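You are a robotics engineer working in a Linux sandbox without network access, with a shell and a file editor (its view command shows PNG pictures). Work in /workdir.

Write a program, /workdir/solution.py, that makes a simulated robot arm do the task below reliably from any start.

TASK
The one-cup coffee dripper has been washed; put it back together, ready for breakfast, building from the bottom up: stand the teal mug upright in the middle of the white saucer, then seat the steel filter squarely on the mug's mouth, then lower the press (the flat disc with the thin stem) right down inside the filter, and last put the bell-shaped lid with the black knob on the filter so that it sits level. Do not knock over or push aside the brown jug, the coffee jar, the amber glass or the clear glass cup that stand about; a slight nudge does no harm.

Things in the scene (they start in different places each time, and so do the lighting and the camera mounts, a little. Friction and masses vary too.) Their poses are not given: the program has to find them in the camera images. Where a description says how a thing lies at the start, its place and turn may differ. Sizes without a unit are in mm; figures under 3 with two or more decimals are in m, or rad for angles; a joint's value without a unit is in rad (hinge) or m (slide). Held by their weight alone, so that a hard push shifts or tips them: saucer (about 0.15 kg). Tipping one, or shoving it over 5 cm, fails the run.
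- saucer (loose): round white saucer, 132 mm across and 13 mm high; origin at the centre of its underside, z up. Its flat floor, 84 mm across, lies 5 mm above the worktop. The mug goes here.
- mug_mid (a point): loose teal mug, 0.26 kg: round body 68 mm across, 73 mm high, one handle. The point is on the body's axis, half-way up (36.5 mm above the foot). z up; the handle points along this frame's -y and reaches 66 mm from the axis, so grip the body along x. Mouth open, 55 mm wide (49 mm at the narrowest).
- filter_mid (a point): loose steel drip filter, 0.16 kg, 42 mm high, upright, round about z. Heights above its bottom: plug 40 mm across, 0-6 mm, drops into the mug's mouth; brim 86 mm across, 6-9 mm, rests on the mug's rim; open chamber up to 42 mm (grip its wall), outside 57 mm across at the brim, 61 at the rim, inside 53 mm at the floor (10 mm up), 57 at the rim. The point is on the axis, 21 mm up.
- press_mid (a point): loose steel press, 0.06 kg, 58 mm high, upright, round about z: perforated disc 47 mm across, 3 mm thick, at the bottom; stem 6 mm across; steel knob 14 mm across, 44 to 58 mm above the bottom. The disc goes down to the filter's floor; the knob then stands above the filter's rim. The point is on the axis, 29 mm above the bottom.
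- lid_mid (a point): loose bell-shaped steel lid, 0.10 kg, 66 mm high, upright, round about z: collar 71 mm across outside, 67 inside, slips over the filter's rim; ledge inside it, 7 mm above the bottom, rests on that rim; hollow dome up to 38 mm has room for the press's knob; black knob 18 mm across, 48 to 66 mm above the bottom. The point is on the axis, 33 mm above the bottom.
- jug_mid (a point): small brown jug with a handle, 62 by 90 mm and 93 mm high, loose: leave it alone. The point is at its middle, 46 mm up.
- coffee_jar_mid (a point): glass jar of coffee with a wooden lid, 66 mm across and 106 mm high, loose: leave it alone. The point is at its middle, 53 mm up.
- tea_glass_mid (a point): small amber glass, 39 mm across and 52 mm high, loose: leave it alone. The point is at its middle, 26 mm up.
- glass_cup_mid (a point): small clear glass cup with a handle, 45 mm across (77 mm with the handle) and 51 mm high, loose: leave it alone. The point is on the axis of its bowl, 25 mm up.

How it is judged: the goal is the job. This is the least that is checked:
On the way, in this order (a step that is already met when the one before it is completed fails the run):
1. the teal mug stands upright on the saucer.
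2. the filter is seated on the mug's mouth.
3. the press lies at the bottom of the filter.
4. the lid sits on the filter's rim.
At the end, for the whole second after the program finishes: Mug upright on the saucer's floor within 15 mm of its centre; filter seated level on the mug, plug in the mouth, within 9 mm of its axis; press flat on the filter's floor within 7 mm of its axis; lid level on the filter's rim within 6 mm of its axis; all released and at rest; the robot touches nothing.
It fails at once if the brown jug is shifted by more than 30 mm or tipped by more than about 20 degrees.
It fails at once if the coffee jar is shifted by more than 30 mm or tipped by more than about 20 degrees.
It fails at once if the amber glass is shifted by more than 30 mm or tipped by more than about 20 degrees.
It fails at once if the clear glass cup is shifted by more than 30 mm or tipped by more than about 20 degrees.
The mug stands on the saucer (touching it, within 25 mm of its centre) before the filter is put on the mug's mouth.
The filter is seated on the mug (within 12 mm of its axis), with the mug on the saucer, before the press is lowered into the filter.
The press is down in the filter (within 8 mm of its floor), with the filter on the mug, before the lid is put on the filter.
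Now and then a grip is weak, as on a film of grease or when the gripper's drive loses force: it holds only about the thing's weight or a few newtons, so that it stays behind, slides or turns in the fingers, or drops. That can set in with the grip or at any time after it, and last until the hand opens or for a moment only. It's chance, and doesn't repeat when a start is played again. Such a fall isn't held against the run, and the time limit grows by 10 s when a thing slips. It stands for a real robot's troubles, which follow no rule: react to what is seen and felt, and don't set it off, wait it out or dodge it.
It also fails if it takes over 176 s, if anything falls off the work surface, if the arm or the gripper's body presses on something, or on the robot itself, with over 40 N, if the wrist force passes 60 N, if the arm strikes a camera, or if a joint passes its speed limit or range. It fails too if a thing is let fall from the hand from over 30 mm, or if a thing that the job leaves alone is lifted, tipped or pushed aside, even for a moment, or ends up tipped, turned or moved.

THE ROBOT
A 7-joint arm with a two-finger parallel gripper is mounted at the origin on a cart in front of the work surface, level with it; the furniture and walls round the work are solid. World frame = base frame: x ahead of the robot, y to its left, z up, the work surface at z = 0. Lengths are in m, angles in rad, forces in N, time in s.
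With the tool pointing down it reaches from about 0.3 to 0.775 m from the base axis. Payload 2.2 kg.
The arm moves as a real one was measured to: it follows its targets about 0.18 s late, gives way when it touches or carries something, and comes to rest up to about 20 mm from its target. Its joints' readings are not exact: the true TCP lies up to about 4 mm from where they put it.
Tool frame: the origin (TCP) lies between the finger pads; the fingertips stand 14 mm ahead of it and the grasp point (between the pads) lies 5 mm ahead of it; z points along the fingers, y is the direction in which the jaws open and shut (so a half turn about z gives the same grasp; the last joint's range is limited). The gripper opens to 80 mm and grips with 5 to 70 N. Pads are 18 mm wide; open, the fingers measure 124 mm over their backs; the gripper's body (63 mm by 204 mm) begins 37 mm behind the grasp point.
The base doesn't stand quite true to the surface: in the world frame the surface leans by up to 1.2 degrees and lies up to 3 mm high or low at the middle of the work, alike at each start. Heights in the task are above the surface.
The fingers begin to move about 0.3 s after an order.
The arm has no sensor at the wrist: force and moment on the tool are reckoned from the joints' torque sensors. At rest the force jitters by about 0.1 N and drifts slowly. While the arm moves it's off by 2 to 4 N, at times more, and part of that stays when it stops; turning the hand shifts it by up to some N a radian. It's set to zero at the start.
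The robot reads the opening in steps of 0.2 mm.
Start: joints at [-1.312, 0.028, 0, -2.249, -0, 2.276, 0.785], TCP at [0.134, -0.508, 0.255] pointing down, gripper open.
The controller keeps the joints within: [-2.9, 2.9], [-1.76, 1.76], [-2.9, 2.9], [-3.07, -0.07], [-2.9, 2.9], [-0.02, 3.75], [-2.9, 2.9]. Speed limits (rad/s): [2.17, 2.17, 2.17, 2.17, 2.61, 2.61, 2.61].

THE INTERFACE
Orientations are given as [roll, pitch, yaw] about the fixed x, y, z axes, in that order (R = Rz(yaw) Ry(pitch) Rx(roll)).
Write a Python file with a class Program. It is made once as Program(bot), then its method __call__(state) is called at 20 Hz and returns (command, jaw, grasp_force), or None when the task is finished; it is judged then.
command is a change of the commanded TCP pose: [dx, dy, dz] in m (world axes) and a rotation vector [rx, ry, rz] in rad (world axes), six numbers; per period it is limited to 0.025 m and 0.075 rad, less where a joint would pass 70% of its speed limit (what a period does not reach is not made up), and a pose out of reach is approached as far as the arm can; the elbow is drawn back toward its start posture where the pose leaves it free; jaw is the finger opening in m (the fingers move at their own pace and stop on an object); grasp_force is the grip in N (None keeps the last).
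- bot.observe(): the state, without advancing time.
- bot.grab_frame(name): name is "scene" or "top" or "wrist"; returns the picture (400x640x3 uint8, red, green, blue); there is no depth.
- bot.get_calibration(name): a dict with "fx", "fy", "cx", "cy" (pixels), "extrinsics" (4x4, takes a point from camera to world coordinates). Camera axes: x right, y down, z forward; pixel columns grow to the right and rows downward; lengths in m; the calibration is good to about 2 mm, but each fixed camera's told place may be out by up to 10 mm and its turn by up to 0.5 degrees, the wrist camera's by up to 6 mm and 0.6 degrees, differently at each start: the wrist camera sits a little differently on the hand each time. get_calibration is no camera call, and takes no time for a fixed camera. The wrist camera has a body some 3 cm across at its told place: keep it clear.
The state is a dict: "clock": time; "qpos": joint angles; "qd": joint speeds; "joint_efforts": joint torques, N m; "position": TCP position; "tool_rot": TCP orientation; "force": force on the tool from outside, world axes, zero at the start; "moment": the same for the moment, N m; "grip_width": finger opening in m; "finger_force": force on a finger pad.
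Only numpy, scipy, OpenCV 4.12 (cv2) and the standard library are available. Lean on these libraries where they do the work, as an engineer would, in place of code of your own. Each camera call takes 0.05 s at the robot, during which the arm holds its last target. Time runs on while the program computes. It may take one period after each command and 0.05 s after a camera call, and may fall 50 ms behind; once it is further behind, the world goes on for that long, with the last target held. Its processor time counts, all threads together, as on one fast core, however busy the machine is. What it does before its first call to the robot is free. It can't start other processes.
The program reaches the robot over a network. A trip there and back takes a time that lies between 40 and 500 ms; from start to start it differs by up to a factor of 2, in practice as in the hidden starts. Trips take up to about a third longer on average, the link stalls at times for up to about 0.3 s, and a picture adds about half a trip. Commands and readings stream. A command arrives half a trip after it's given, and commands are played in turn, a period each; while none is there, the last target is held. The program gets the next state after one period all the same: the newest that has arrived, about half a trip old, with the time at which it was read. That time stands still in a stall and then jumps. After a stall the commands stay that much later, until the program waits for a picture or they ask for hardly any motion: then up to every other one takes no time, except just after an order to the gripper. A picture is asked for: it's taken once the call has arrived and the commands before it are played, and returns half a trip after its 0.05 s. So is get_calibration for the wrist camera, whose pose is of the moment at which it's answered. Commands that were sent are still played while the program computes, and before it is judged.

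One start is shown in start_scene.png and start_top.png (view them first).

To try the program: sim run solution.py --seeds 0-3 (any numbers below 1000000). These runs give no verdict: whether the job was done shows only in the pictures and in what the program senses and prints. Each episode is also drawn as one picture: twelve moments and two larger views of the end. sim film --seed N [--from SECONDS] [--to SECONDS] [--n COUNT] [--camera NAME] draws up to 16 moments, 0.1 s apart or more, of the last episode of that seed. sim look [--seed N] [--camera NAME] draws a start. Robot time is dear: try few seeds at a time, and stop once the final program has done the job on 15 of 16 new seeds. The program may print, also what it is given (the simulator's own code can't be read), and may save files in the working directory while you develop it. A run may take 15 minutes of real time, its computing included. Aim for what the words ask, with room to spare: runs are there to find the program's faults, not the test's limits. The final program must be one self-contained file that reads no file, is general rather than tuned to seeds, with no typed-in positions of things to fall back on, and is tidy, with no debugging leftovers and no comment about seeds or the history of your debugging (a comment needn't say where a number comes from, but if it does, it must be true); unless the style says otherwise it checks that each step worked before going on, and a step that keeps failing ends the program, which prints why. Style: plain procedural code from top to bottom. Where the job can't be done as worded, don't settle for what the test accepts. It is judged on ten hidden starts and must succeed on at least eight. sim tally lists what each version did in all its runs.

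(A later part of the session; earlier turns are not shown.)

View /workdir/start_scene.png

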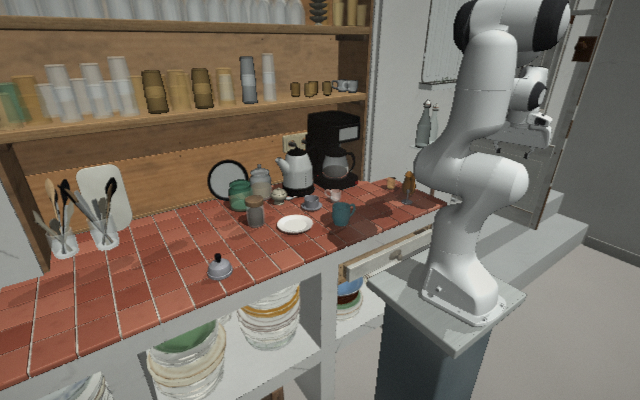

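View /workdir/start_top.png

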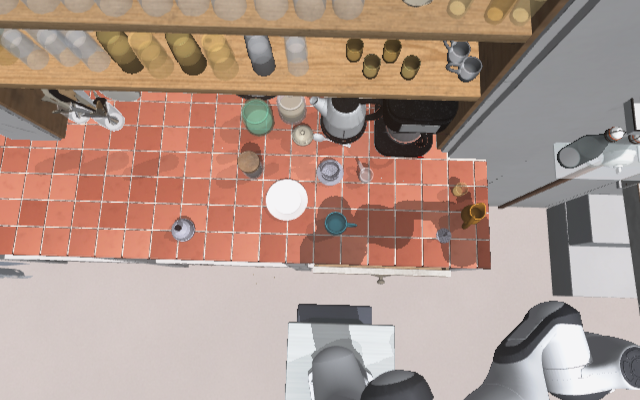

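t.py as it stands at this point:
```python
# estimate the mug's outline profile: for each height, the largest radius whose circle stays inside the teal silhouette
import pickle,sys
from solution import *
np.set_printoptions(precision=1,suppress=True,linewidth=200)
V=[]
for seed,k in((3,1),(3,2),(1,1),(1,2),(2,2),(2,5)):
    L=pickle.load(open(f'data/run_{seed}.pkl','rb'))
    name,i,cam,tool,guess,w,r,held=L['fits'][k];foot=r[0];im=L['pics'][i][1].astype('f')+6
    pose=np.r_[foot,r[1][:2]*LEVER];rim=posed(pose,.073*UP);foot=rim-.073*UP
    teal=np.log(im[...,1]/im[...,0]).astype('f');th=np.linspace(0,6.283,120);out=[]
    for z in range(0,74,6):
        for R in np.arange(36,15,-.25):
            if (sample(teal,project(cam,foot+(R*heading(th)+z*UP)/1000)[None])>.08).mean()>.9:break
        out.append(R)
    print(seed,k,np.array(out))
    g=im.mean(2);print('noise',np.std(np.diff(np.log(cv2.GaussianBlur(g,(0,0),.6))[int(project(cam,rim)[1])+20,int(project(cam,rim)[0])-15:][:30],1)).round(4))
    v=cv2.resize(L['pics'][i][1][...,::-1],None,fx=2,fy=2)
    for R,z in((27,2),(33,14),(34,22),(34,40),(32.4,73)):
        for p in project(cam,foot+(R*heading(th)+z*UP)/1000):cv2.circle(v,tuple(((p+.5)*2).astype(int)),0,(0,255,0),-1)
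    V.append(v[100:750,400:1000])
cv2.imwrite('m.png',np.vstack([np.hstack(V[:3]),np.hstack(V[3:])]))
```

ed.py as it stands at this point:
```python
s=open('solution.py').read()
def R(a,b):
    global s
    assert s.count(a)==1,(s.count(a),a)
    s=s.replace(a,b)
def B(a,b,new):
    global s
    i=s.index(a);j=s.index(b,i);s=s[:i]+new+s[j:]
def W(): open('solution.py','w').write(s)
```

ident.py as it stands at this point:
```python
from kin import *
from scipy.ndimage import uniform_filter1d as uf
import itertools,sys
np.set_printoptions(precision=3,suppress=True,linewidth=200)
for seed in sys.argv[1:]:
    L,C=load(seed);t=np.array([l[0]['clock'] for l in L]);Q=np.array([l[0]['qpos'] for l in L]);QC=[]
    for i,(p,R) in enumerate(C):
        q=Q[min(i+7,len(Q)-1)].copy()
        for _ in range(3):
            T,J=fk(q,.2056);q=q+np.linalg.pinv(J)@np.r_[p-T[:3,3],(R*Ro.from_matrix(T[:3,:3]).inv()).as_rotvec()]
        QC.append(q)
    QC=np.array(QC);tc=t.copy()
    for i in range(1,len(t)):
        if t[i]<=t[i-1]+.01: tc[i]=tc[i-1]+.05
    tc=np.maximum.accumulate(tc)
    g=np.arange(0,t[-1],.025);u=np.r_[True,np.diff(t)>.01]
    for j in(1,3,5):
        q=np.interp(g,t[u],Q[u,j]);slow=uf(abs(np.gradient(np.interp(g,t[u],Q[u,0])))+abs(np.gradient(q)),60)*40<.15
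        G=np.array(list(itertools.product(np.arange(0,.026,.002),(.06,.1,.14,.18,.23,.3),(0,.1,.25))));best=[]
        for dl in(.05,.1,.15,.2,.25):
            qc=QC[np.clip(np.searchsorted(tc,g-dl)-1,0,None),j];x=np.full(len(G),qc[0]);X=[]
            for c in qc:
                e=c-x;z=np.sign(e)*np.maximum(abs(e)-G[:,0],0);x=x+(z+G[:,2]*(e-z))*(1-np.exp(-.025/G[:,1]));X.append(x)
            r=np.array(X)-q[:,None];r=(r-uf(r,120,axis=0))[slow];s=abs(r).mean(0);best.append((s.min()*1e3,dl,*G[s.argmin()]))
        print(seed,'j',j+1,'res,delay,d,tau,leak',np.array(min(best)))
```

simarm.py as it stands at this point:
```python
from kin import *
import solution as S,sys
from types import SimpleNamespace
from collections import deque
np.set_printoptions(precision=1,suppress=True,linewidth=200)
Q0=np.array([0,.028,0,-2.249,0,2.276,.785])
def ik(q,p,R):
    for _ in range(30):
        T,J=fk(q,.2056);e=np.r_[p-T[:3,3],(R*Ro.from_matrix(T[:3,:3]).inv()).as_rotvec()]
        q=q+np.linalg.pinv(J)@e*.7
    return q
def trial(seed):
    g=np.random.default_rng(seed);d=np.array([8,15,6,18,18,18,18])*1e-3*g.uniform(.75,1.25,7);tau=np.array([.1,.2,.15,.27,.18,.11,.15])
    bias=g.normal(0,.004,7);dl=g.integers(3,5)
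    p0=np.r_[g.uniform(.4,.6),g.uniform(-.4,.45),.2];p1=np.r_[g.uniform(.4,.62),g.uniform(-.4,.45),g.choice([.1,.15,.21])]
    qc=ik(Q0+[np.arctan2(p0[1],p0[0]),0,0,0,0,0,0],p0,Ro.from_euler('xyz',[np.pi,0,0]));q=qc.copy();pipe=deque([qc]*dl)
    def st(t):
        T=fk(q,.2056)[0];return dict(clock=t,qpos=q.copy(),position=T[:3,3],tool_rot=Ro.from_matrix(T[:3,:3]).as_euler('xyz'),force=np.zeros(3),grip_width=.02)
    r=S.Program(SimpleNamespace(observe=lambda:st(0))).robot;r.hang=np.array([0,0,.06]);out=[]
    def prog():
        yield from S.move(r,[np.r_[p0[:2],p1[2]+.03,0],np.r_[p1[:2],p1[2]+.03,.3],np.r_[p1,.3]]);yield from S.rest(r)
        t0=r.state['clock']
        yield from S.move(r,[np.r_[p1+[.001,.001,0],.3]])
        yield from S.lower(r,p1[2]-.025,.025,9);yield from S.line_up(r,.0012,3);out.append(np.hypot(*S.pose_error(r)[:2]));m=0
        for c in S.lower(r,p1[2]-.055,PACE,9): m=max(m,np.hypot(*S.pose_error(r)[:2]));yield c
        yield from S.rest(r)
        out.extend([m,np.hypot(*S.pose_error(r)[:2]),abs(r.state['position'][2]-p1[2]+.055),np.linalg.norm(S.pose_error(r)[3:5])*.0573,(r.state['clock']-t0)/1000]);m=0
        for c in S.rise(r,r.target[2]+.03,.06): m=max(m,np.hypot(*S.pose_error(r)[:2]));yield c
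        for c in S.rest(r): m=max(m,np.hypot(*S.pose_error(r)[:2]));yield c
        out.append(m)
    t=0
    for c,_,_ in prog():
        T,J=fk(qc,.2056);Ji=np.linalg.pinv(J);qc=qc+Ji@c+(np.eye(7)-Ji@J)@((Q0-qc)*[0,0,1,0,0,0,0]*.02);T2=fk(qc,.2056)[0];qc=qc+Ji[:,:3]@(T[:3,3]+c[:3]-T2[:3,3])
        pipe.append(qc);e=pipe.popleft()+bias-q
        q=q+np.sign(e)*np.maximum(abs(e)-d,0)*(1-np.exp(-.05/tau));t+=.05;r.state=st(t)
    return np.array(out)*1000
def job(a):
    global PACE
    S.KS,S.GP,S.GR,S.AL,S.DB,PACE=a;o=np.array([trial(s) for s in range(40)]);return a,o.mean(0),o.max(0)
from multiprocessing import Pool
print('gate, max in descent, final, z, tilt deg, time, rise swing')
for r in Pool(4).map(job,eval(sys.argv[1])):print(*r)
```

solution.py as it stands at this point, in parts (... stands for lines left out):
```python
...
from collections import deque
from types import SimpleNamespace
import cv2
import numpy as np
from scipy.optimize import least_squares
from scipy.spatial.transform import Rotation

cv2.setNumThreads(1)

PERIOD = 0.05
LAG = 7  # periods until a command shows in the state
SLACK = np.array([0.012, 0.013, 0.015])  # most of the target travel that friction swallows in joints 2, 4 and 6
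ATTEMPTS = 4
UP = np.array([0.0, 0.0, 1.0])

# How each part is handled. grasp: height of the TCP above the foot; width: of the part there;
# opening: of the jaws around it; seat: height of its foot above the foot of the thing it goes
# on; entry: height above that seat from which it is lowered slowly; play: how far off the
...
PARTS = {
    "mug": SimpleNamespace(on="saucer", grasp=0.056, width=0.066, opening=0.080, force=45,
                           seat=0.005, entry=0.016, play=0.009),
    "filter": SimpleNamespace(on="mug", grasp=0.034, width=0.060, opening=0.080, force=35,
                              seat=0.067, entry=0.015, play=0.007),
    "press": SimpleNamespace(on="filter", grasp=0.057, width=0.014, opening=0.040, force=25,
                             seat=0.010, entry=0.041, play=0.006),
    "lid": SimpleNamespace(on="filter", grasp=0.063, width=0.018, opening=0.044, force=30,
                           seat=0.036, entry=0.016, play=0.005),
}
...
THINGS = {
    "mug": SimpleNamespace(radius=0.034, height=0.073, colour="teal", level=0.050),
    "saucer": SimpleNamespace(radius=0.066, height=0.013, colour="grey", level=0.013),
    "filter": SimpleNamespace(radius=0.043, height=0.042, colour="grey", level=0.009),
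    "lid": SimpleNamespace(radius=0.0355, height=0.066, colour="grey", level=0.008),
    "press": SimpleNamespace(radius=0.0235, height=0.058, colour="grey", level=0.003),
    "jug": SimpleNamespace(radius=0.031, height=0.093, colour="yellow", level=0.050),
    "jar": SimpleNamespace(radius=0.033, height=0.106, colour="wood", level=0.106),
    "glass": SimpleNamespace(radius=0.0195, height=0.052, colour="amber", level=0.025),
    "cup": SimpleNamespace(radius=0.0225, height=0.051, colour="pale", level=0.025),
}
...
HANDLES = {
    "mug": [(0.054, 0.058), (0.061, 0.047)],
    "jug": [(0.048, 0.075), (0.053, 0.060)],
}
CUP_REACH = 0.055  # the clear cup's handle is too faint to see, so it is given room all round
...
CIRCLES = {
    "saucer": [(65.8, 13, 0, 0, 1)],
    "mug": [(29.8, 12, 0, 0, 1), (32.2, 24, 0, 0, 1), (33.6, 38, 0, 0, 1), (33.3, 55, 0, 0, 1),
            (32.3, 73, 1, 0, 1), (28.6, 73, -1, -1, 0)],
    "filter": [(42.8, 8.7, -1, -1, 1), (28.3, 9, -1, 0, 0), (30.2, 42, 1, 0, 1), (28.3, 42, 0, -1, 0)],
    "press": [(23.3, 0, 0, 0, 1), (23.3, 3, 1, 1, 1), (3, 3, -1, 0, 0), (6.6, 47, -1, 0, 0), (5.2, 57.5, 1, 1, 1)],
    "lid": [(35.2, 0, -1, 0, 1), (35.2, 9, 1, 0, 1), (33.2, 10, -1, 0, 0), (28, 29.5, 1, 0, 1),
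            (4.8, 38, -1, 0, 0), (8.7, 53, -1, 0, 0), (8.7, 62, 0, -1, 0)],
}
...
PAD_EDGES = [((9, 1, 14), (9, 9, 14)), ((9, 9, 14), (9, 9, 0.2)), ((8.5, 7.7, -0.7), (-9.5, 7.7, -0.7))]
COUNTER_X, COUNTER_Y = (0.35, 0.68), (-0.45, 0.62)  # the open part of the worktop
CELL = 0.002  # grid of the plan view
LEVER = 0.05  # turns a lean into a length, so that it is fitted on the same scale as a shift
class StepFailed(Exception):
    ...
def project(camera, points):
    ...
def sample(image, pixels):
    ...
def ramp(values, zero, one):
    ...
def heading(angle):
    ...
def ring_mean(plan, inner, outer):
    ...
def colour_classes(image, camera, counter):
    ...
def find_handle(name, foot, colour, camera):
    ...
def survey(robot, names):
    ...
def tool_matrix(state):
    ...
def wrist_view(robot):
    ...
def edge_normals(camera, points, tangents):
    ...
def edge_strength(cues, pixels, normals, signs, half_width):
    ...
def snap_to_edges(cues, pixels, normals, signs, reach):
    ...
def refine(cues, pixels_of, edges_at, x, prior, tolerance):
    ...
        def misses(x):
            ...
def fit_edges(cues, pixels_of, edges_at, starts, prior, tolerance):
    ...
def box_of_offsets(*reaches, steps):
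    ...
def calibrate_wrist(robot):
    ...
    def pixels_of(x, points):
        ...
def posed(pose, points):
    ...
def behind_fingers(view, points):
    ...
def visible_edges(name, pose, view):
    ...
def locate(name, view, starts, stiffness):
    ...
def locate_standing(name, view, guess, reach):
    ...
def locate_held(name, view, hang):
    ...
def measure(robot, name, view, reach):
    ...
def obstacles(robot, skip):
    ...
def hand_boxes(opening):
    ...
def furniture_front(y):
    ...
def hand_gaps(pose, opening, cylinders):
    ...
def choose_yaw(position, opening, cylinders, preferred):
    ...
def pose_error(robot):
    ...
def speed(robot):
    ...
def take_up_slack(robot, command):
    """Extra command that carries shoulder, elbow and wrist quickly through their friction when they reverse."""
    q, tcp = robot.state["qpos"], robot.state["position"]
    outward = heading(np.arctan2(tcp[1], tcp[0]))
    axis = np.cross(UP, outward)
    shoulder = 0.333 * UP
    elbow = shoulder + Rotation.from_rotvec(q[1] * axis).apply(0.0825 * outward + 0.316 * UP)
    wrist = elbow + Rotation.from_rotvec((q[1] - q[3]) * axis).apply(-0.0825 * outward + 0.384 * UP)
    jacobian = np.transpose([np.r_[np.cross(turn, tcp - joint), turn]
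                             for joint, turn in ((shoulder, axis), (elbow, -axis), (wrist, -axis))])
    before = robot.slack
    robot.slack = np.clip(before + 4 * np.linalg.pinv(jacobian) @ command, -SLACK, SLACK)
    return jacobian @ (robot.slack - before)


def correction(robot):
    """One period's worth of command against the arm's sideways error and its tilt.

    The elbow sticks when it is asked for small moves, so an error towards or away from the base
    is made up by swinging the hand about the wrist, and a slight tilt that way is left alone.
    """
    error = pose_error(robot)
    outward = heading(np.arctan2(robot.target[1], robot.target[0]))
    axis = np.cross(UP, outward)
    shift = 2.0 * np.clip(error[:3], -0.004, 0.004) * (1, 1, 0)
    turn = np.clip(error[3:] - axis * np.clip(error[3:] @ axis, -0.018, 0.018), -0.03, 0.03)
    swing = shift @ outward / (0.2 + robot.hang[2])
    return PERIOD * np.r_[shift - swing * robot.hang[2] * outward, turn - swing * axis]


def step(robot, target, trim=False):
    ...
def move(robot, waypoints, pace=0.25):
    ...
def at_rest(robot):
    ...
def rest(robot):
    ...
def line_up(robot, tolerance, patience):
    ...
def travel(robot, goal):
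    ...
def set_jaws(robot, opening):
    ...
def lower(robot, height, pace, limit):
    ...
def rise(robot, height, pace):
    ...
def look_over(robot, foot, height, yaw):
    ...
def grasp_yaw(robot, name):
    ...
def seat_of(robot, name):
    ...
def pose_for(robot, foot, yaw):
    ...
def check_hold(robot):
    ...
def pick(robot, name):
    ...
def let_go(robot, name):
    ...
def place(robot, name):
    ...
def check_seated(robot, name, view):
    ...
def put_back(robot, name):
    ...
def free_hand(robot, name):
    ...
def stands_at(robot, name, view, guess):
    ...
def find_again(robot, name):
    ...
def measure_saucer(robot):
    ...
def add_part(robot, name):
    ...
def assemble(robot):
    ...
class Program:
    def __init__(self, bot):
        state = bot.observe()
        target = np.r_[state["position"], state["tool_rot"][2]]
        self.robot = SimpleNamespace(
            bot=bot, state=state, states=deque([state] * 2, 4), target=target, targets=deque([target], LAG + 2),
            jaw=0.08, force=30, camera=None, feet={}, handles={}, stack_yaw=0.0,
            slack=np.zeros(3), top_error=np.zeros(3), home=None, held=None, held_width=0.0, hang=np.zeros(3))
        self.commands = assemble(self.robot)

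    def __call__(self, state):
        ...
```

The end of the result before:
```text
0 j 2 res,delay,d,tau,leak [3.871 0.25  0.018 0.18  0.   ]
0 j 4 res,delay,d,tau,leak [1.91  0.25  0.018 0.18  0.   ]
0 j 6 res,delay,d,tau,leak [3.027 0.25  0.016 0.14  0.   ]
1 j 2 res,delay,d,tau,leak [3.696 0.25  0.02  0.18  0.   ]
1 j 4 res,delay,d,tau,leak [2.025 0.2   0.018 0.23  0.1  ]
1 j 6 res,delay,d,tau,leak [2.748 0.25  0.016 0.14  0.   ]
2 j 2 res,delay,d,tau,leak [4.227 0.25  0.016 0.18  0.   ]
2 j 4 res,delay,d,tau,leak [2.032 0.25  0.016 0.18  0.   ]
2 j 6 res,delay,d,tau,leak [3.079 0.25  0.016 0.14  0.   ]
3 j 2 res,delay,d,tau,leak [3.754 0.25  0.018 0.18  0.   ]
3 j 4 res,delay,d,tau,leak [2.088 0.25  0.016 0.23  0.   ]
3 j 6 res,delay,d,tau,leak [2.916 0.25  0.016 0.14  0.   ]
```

```bash
cd /workdir; sed '/^    for j in(1,3,5)/,$d' ident.py > t.py; cat >> t.py <<'E'
    import cv2
    O=[]
    for j,d,tau in((1,.018,.18),(3,.017,.2),(5,.016,.14)):
        q=np.interp(g,t[u],Q[u,j]);qc=QC[np.clip(np.searchsorted(tc,g-.2)-1,0,None),j];x=qc[0];X=[]
        for c in qc:
            e=c-x;x=x+np.sign(e)*max(abs(e)-d,0)*(1-np.exp(-.025/tau));X.append(x)
        im=np.full((500,1900,3),255,'u1');m=(g>63)&(g<101)
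        for k in range(-40,41,10):cv2.line(im,(0,250-k*6),(1900,250-k*6),(225,)*3 if k else (120,)*3)
        for y,c in(((qc-q)*6000,(0,0,255)),((np.array(X)-q)*6000,(0,160,0)),(np.gradient(q)*40*1000,(255,0,0))):
            cv2.polylines(im,[np.c_[(g[m]-63)*50,250-np.clip(y[m],-260,260)].astype(int)],0,c,1,cv2.LINE_AA)
        im[-1]=0;O.append(im)
    cv2.imwrite('p.png',np.vstack(O))
E
python3 t.py 2
```

View /workdir/p.png

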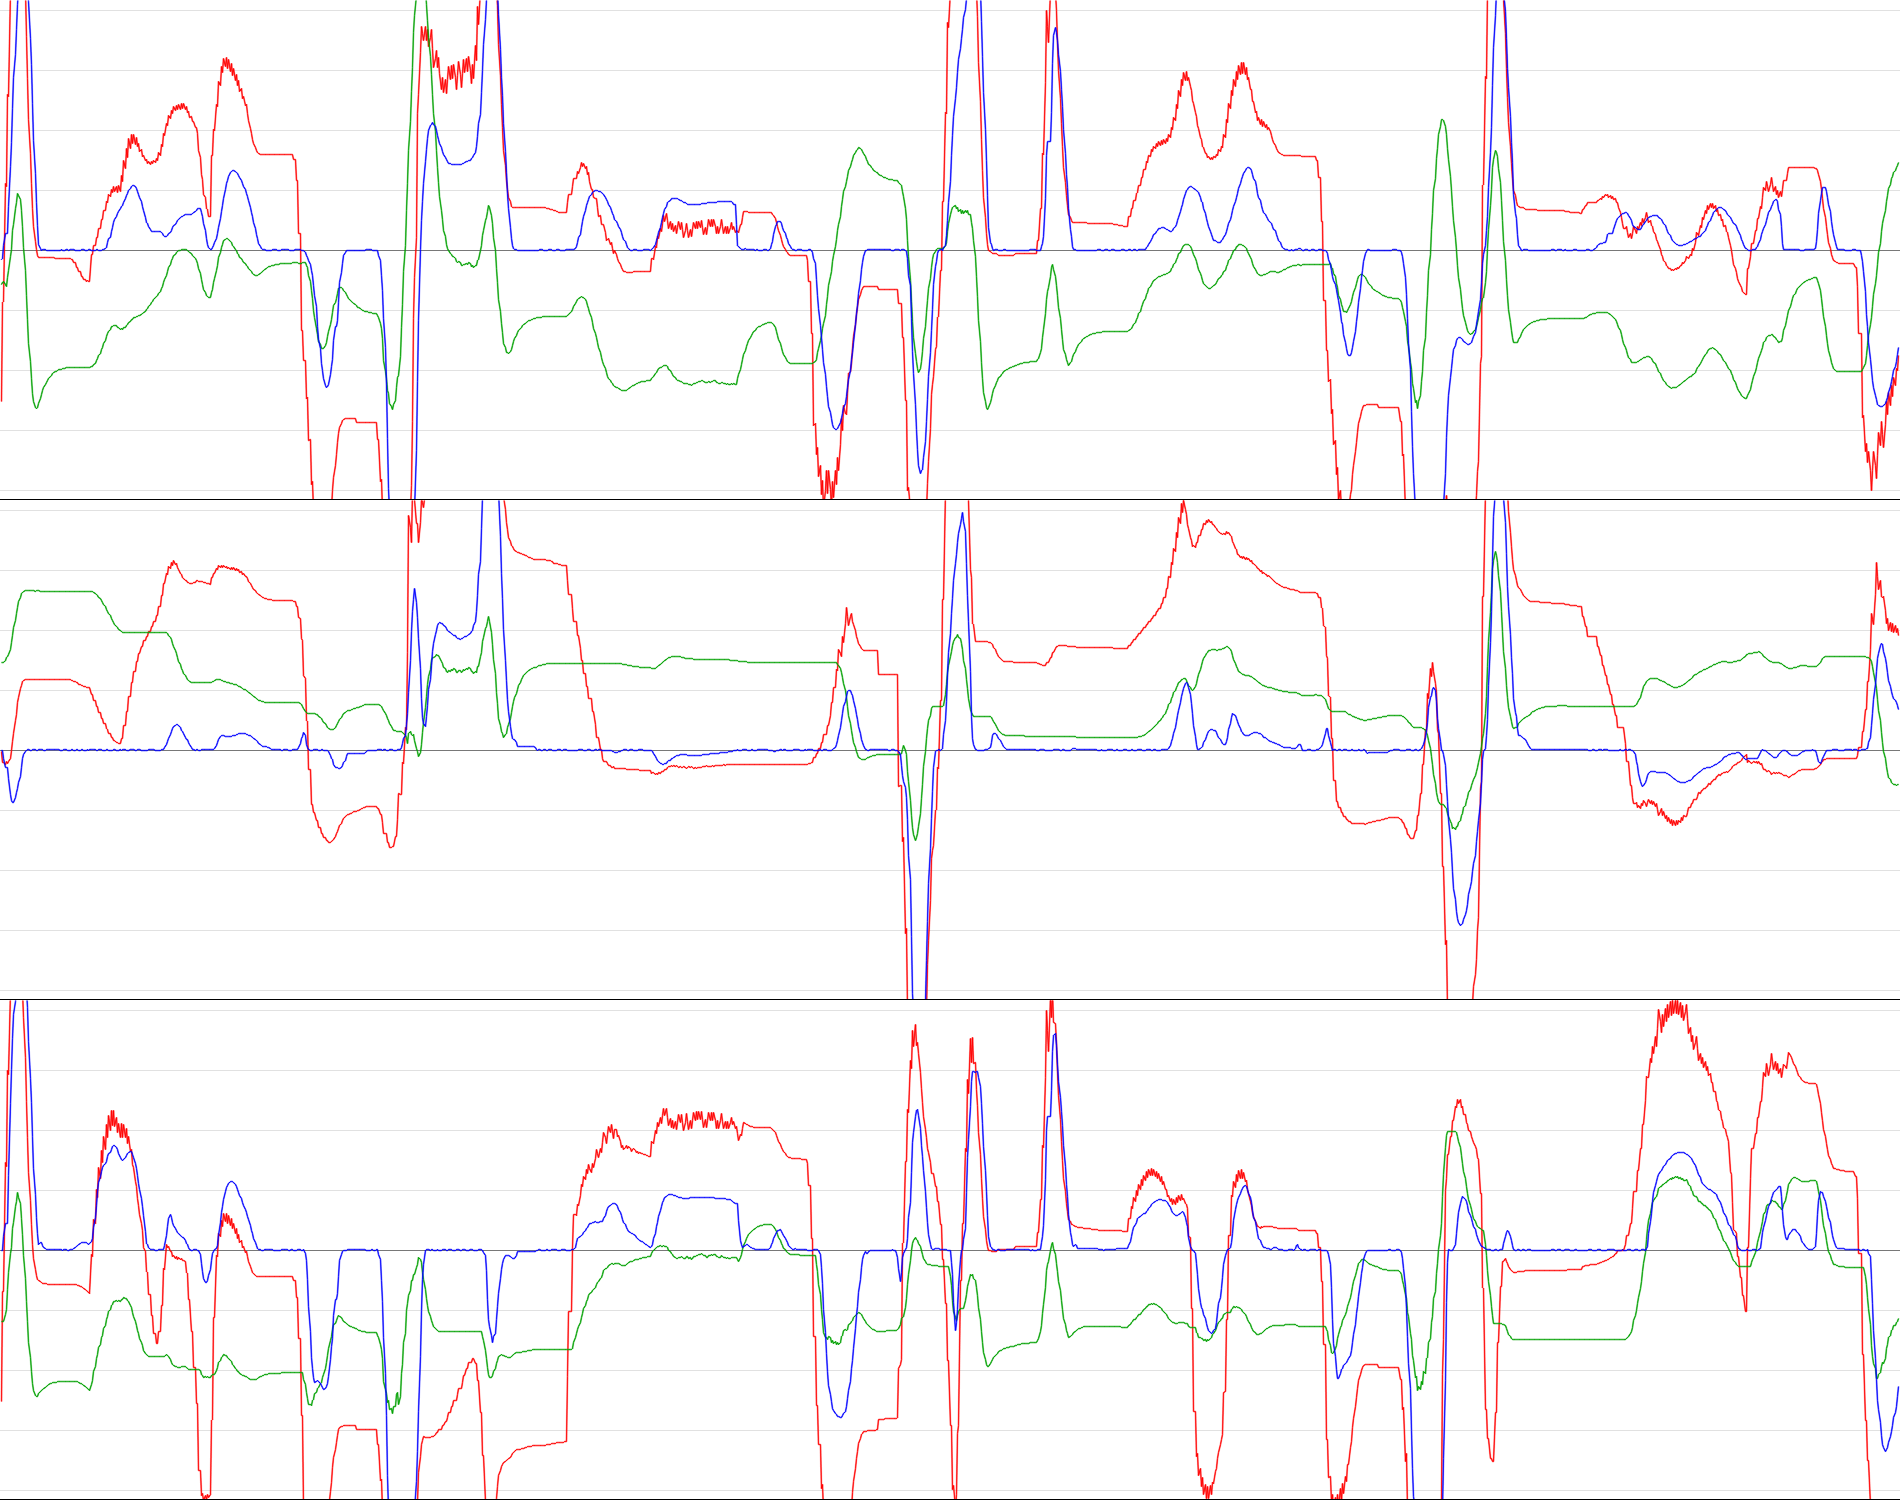

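```bash
cd /workdir; sed -e '/^    for j in(1,3,5)/,$d' -e 's/^for seed in/D=[]\nfor seed in/' ident.py > t.py; cat >> t.py <<'E'
    q=np.array([np.interp(g,t[u],Q[u,j]) for j in range(7)]).T;v=uf(np.gradient(q,axis=0)*40,5,axis=0)
    held=np.array([{None:0,'mug':2.6,'filter':1.6,'press':.6,'lid':1}[l[3]] for l in L])[np.clip(np.searchsorted(tc,g),0,len(L)-1)]
    Js=np.array([fk(x,.2056)[1] for x in q]);qcs={dl:uf(QC[np.clip(np.searchsorted(tc,g-dl)-1,0,None)],5,axis=0) for dl in(.1,.15,.2)}
    D.append((q,v,held,Js,qcs))
from scipy.optimize import least_squares
q,v,held,Js=[np.concatenate([d[i] for d in D]) for i in range(4)]
for dl in(.1,.15,.2):
    e=np.concatenate([d[4][dl] for d in D])-q;ex=np.einsum('nij,nj->ni',Js,e);vx=np.einsum('nij,nj->ni',Js,v)
    slow=uf(abs(v).max(1),20)<.15;P=[1,3,5]
    def res(x):
        Kq,Kx,Kr,tau,f,b=x[:3],400,x[3],x[4],x[5:8],x[8:11]
        W=np.r_[[Kx]*3,[Kr]*3]*(ex-tau*vx);W[:,2]-=held*x[11]
        T=np.einsum('nij,ni->nj',Js,W)[:,P]+Kq*(e-x[12]*v)[:,P]-f*np.sign(v[:,P])-b
        return T[slow[:,None]&(abs(v[:,P])>.008)]
    s=least_squares(res,[30,25,25,15,.1,1,1,.5,0,0,0,1,.15],loss='soft_l1',f_scale=.2);print(dl,s.x,np.median(abs(s.fun)))
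E
python3 t.py 0 1 2 3
```

```text
0.1 [-47.233 -25.729  20.668 -25.072   0.273   0.026   0.523   0.084  -0.957   0.593   0.118   0.343   0.395] 0.2684220879913579
0.15 [-31.016 -19.339  22.7   -21.955   0.214   0.239   0.575   0.182  -1.04    0.651   0.081   0.472   0.308] 0.2513902009368959
0.2 [ -2.874 -10.763  25.161 -19.755   0.16    0.649   0.688   0.337  -1.141   0.719   0.016   0.683   0.19 ] 0.23175131238415564
```

```bash
cd /workdir; sed -e '/^    for j in(1,3,5)/,$d' -e 's/^for seed in/D=[]\nfor seed in/' ident.py > t.py; cat >> t.py <<'E'
    q=np.array([np.interp(g,t[u],Q[u,j]) for j in range(7)]).T;v=uf(np.gradient(q,axis=0)*40,5,axis=0)
    held=np.array([{None:0,'mug':2.6,'filter':1.6,'press':.6,'lid':1}[l[3]] for l in L])[np.clip(np.searchsorted(tc,g),0,len(L)-1)]
    Js=np.array([fk(x,.107)[1] for x in q]);qcs={dl:uf(QC[np.clip(np.searchsorted(tc,g-dl)-1,0,None)],5,axis=0) for dl in(.1,.15,.2,.25)}
    D.append((q,v,held,Js,qcs))
q,v,held,Js=[np.concatenate([d[i] for d in D]) for i in range(4)]
Kq=np.array([40,30,50,25,35,25,10]);Dq=np.array([4,6,5,5,3,2,1])
for kx in(200,400,750):
  for dl in(.15,.2,.25):
    e=np.concatenate([d[4][dl] for d in D])-q;ex=np.einsum('nij,nj->ni',Js,e);vx=np.einsum('nij,nj->ni',Js,v)
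    slow=uf(abs(v).max(1),20)<.15
    W=np.r_[[kx]*3,[15]*3]*ex-np.r_[[37]*3,[2]*3]*vx;W[:,2]-=held
    T=np.einsum('nij,ni->nj',Js,W)+Kq*e-Dq*v;o=[]
    for j in range(7):
        m=slow&(abs(v[:,j])>.008);A=np.c_[np.sign(v[m,j]),np.ones(m.sum()),v[m,j]];x=np.linalg.lstsq(A,T[m,j],rcond=None)[0];o.append((*x,np.median(abs(A@x-T[m,j]))))
    print(kx,dl,*np.array(o).T.round(2))
E
python3 t.py 0 1 2 3
```

```text
200 0.15 [ 0.07  1.15 -0.03  0.75  0.33  0.63  0.4 ] [ 0.11 -0.75  0.16  0.45  0.07 -0.21 -0.  ] [ 7.23 -3.09  8.9   1.96  6.14  2.33  4.27] [0.22 0.43 0.31 0.25 0.22 0.23 0.06]
200 0.2 [ 0.08  0.92 -0.01  0.78  0.33  0.61  0.41] [ 0.1  -0.65  0.15  0.53  0.07 -0.22 -0.  ] [ 4.62 -3.83  5.48 -2.09  3.96  1.69  2.49] [0.22 0.36 0.3  0.21 0.22 0.22 0.06]
200 0.25 [0.09 0.76 0.02 0.82 0.34 0.57 0.43] [ 0.1  -0.59  0.14  0.59  0.07 -0.21 -0.  ] [ 2.06 -5.47  1.96 -6.38  1.65  1.21  0.76] [0.22 0.32 0.29 0.21 0.21 0.22 0.07]
400 0.15 [ 0.11  1.76 -0.13  0.91  0.33  0.61  0.4 ] [ 0.19 -1.53  0.25  0.73  0.06 -0.08 -0.  ] [ 9.01  5.37  9.79 15.25  5.93  0.81  4.27] [0.23 0.52 0.3  0.3  0.22 0.21 0.06]
400 0.2 [ 0.13  1.39 -0.1   0.96  0.34  0.6   0.41] [ 0.19 -1.37  0.23  0.86  0.07 -0.09 -0.  ] [5.87 4.08 5.99 8.8  3.79 0.38 2.49] [0.22 0.43 0.29 0.24 0.22 0.2  0.06]
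400 0.25 [ 0.15  1.14 -0.06  1.02  0.34  0.57  0.43] [ 0.18 -1.27  0.22  0.98  0.07 -0.08 -0.  ] [2.94 1.32 2.07 1.93 1.51 0.18 0.76] [0.22 0.37 0.28 0.19 0.21 0.2  0.07]
750 0.15 [ 0.19  2.82 -0.31  1.18  0.34  0.59  0.4 ] [ 0.33 -2.89  0.42  1.22  0.06  0.15 -0.  ] [12.14 20.17 11.35 38.51  5.58 -1.86  4.27] [0.3  0.91 0.29 0.71 0.22 0.24 0.06]
750 0.2 [ 0.22  2.21 -0.27  1.27  0.34  0.59  0.41] [ 0.33 -2.63  0.39  1.45  0.06  0.14 -0.  ] [ 8.05 17.94  6.88 27.85  3.49 -1.9   2.49] [0.29 0.71 0.29 0.56 0.22 0.23 0.06]
750 0.25 [ 0.25  1.8  -0.21  1.37  0.35  0.56  0.43] [ 0.32 -2.47  0.37  1.65  0.06  0.15 -0.  ] [ 4.47 13.21  2.27 16.47  1.26 -1.62  0.76] [0.29 0.62 0.29 0.41 0.21 0.23 0.07]
```

```bash
cd /workdir; python3 - <<'E'
from ed import *
R("SLACK = np.array([0.012, 0.013, 0.015])  # most of the target travel that friction swallows in joints 2, 4 and 6",
"""# The arm as springs with friction, for joints 2, 4 and 6; the figures match its logged motion.
JOINT_SPRINGS = np.diag([30.0, 25.0, 25.0])  # N m/rad
FLANGE_SPRINGS = np.diag([400.0] * 3 + [15.0] * 3)  # N/m and N m/rad
FRICTION = np.array([1.1, 1.0, 0.55])  # N m""")
B("    jacobian = np.transpose","def correction",'''    joints = (shoulder, axis), (elbow, -axis), (wrist, -axis)
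    at_tcp, at_flange = (np.transpose([np.r_[np.cross(turn, point - joint), turn] for joint, turn in joints])
                         for point in (tcp, tcp + 0.1 * UP))
    stiffness = JOINT_SPRINGS + at_flange.T @ FLANGE_SPRINGS @ at_flange
    before = robot.push
    robot.push = np.clip(before + KS * np.linalg.pinv(at_tcp) @ command, -FR * FRICTION, FR * FRICTION)
    return at_tcp @ np.linalg.solve(stiffness, robot.push - before)


KS, FR, GP, GR, AL, DB = 200, .7, 2, 1, 1, .018
''')
R("slack=np.zeros(3)","push=np.zeros(3)")
R("shift = 2.0 *","shift = GP *");R("turn = np.clip(","turn = GR * np.clip(");R("-0.018, 0.018)","-DB, DB)");R("swing = shift @","swing = AL * shift @")
W()
s=open('simarm.py').read()
s=s.replace("d=np.array([8,15,6,18,18,18,18])*1e-3*g.uniform(.75,1.25,7)","d=np.array([.6,1.2,.5,1.,.35,.57,.42])*g.uniform(.8,1.2,7)").replace("bias=g.normal(0,.004,7);dl=g.integers(3,5)","bias=np.array([0,1.3,0,-.9,0,.1,0])*g.uniform(.3,1.3);dl=g.integers(4,6);v=np.zeros(7)")
i=s.index("        pipe.append");j=s.index(";t+=.05")
s=s[:i]+'''        pipe.append(qc);e=pipe.popleft()-q;Jf=fk(q,.107)[1]
        K=np.diag([40,30,50,25,35,25,10.])+Jf.T@np.diag([400.]*3+[15]*3)@Jf;A=np.diag([4,6,5,5,3,2,1.])+Jf.T@np.diag([37.]*3+[2]*3)@Jf+.025*K;b=K@e+bias
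        for _ in range(25):
            for k in range(7):
                x=b[k]-A[k]@v+A[k,k]*v[k];v[k]=np.sign(x)*max(abs(x)-d[k],0)/A[k,k]
        q=q+v*.05'''+s[j:]
s=s.replace("S.KS,S.GP,S.GR,S.AL,S.DB,PACE=a","S.KS,S.FR,S.GP,S.GR,S.AL,S.DB=a;PACE=.025").replace("range(40)","range(30)")
open('simarm.py','w').write(s)
E
time OMP_NUM_THREADS=1 python3 simarm.py "[(k,fr,gp,1,al,db) for k,fr in ((0,0),(150,.5),(150,.8),(500,.8)) for gp in(1.3,2) for al,db in((0,0),(.5,.012),(1,.018))]"
```

```text
gate, max in descent, final, z, tilt deg, time, rise swing
(0, 0, 1.3, 1, 0, 0) [0.8 1.7 0.6 0.5 0.1 4.6 7.5] [ 2.   4.   2.2  1.3  0.2  6.9 11.3]
(0, 0, 1.3, 1, 0.5, 0.012) [0.7 1.2 0.8 0.6 0.3 4.3 7.6] [ 1.2  2.2  1.8  1.2  0.6  5.1 11.4]
(0, 0, 1.3, 1, 1, 0.018) [0.8 1.4 0.6 0.5 0.6 4.6 7. ] [ 1.3  3.   2.5  1.   1.2  7.5 11.2]
(0, 0, 2, 1, 0, 0) [1.  1.7 0.7 0.5 0.1 4.5 7.2] [ 1.2  4.5  2.8  1.   0.2  6.5 11.3]
(0, 0, 2, 1, 0.5, 0.012) [0.9 1.4 0.4 0.6 0.3 4.6 7.2] [ 1.6  3.8  1.4  1.1  0.6  7.6 11.4]
(0, 0, 2, 1, 1, 0.018) [0.8 1.  0.5 0.6 0.6 3.9 7.2] [ 1.2  2.5  2.   1.2  1.3  4.3 11.4]
(150, 0.5, 1.3, 1, 0, 0) [0.8 1.1 0.5 0.6 0.1 4.  4.4] [1.2 3.2 2.4 1.2 0.2 5.7 8.3]
(150, 0.5, 1.3, 1, 0.5, 0.012) [0.7 0.9 0.4 0.6 0.2 4.1 4.4] [1.4 2.  1.8 1.2 0.5 7.  8.3]
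(150, 0.5, 1.3, 1, 1, 0.018) [0.7 1.  0.4 0.5 0.4 4.2 4.5] [1.2 2.7 1.3 1.1 0.9 7.  8.2]
(150, 0.5, 2, 1, 0, 0) [0.9 1.3 0.6 0.5 0.1 3.9 4.2] [1.2 3.6 2.2 1.  0.2 5.9 8.4]
(150, 0.5, 2, 1, 0.5, 0.012) [0.8 0.9 0.3 0.6 0.2 3.8 4.4] [1.2 1.7 1.4 1.2 0.5 4.9 8.4]
(150, 0.5, 2, 1, 1, 0.018) [0.9 1.  0.4 0.6 0.4 3.8 4.6] [1.2 2.5 1.1 1.  0.9 5.6 8.5]
(150, 0.8, 1.3, 1, 0, 0) [0.7 0.9 0.4 0.5 0.1 3.7 2.7] [1.2 2.2 2.  1.  0.2 4.8 5.7]
(150, 0.8, 1.3, 1, 0.5, 0.012) [0.7 0.8 0.4 0.6 0.2 3.8 2.7] [1.2 1.6 1.4 1.2 0.5 5.  5.6]
(150, 0.8, 1.3, 1, 1, 0.018) [0.7 0.9 0.4 0.5 0.2 3.9 2.5] [1.2 1.5 1.3 1.2 0.5 5.6 5.7]
(150, 0.8, 2, 1, 0, 0) [0.8 0.9 0.3 0.6 0.1 3.6 2.6] [1.2 1.8 2.1 1.2 0.2 4.3 5.7]
(150, 0.8, 2, 1, 0.5, 0.012) [0.7 0.8 0.3 0.6 0.2 3.6 2.7] [1.2 1.6 1.4 1.2 0.5 4.1 5.7]
(150, 0.8, 2, 1, 1, 0.018) [0.8 0.9 0.3 0.6 0.3 3.6 2.5] [1.2 1.6 1.1 1.  0.5 4.2 5.7]
(500, 0.8, 1.3, 1, 0, 0) [0.6 0.7 0.3 0.5 0.1 3.5 3. ] [1.2 1.7 1.7 0.9 0.2 5.1 5.7]
(500, 0.8, 1.3, 1, 0.5, 0.012) [0.6 0.7 0.3 0.5 0.2 3.6 3. ] [1.2 1.4 1.7 0.9 0.5 4.9 5.6]
(500, 0.8, 1.3, 1, 1, 0.018) [0.7 0.8 0.4 0.6 0.3 3.7 3.1] [1.2 1.5 1.3 0.9 0.5 5.6 5.6]
(500, 0.8, 2, 1, 0, 0) [0.7 0.8 0.2 0.6 0.1 3.5 2.9] [1.2 1.5 0.8 1.  0.2 4.1 5.7]
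(500, 0.8, 2, 1, 0.5, 0.012) [0.6 0.7 0.2 0.5 0.2 3.5 3. ] [1.2 1.5 1.3 1.  0.5 4.2 5.7]
(500, 0.8, 2, 1, 1, 0.018) [0.8 0.8 0.4 0.6 0.3 3.6 3.1] [1.2 1.3 1.  1.  0.6 4.6 5.7]

real	2m13.560s
user	8m13.909s
sys	0m0.325s
```

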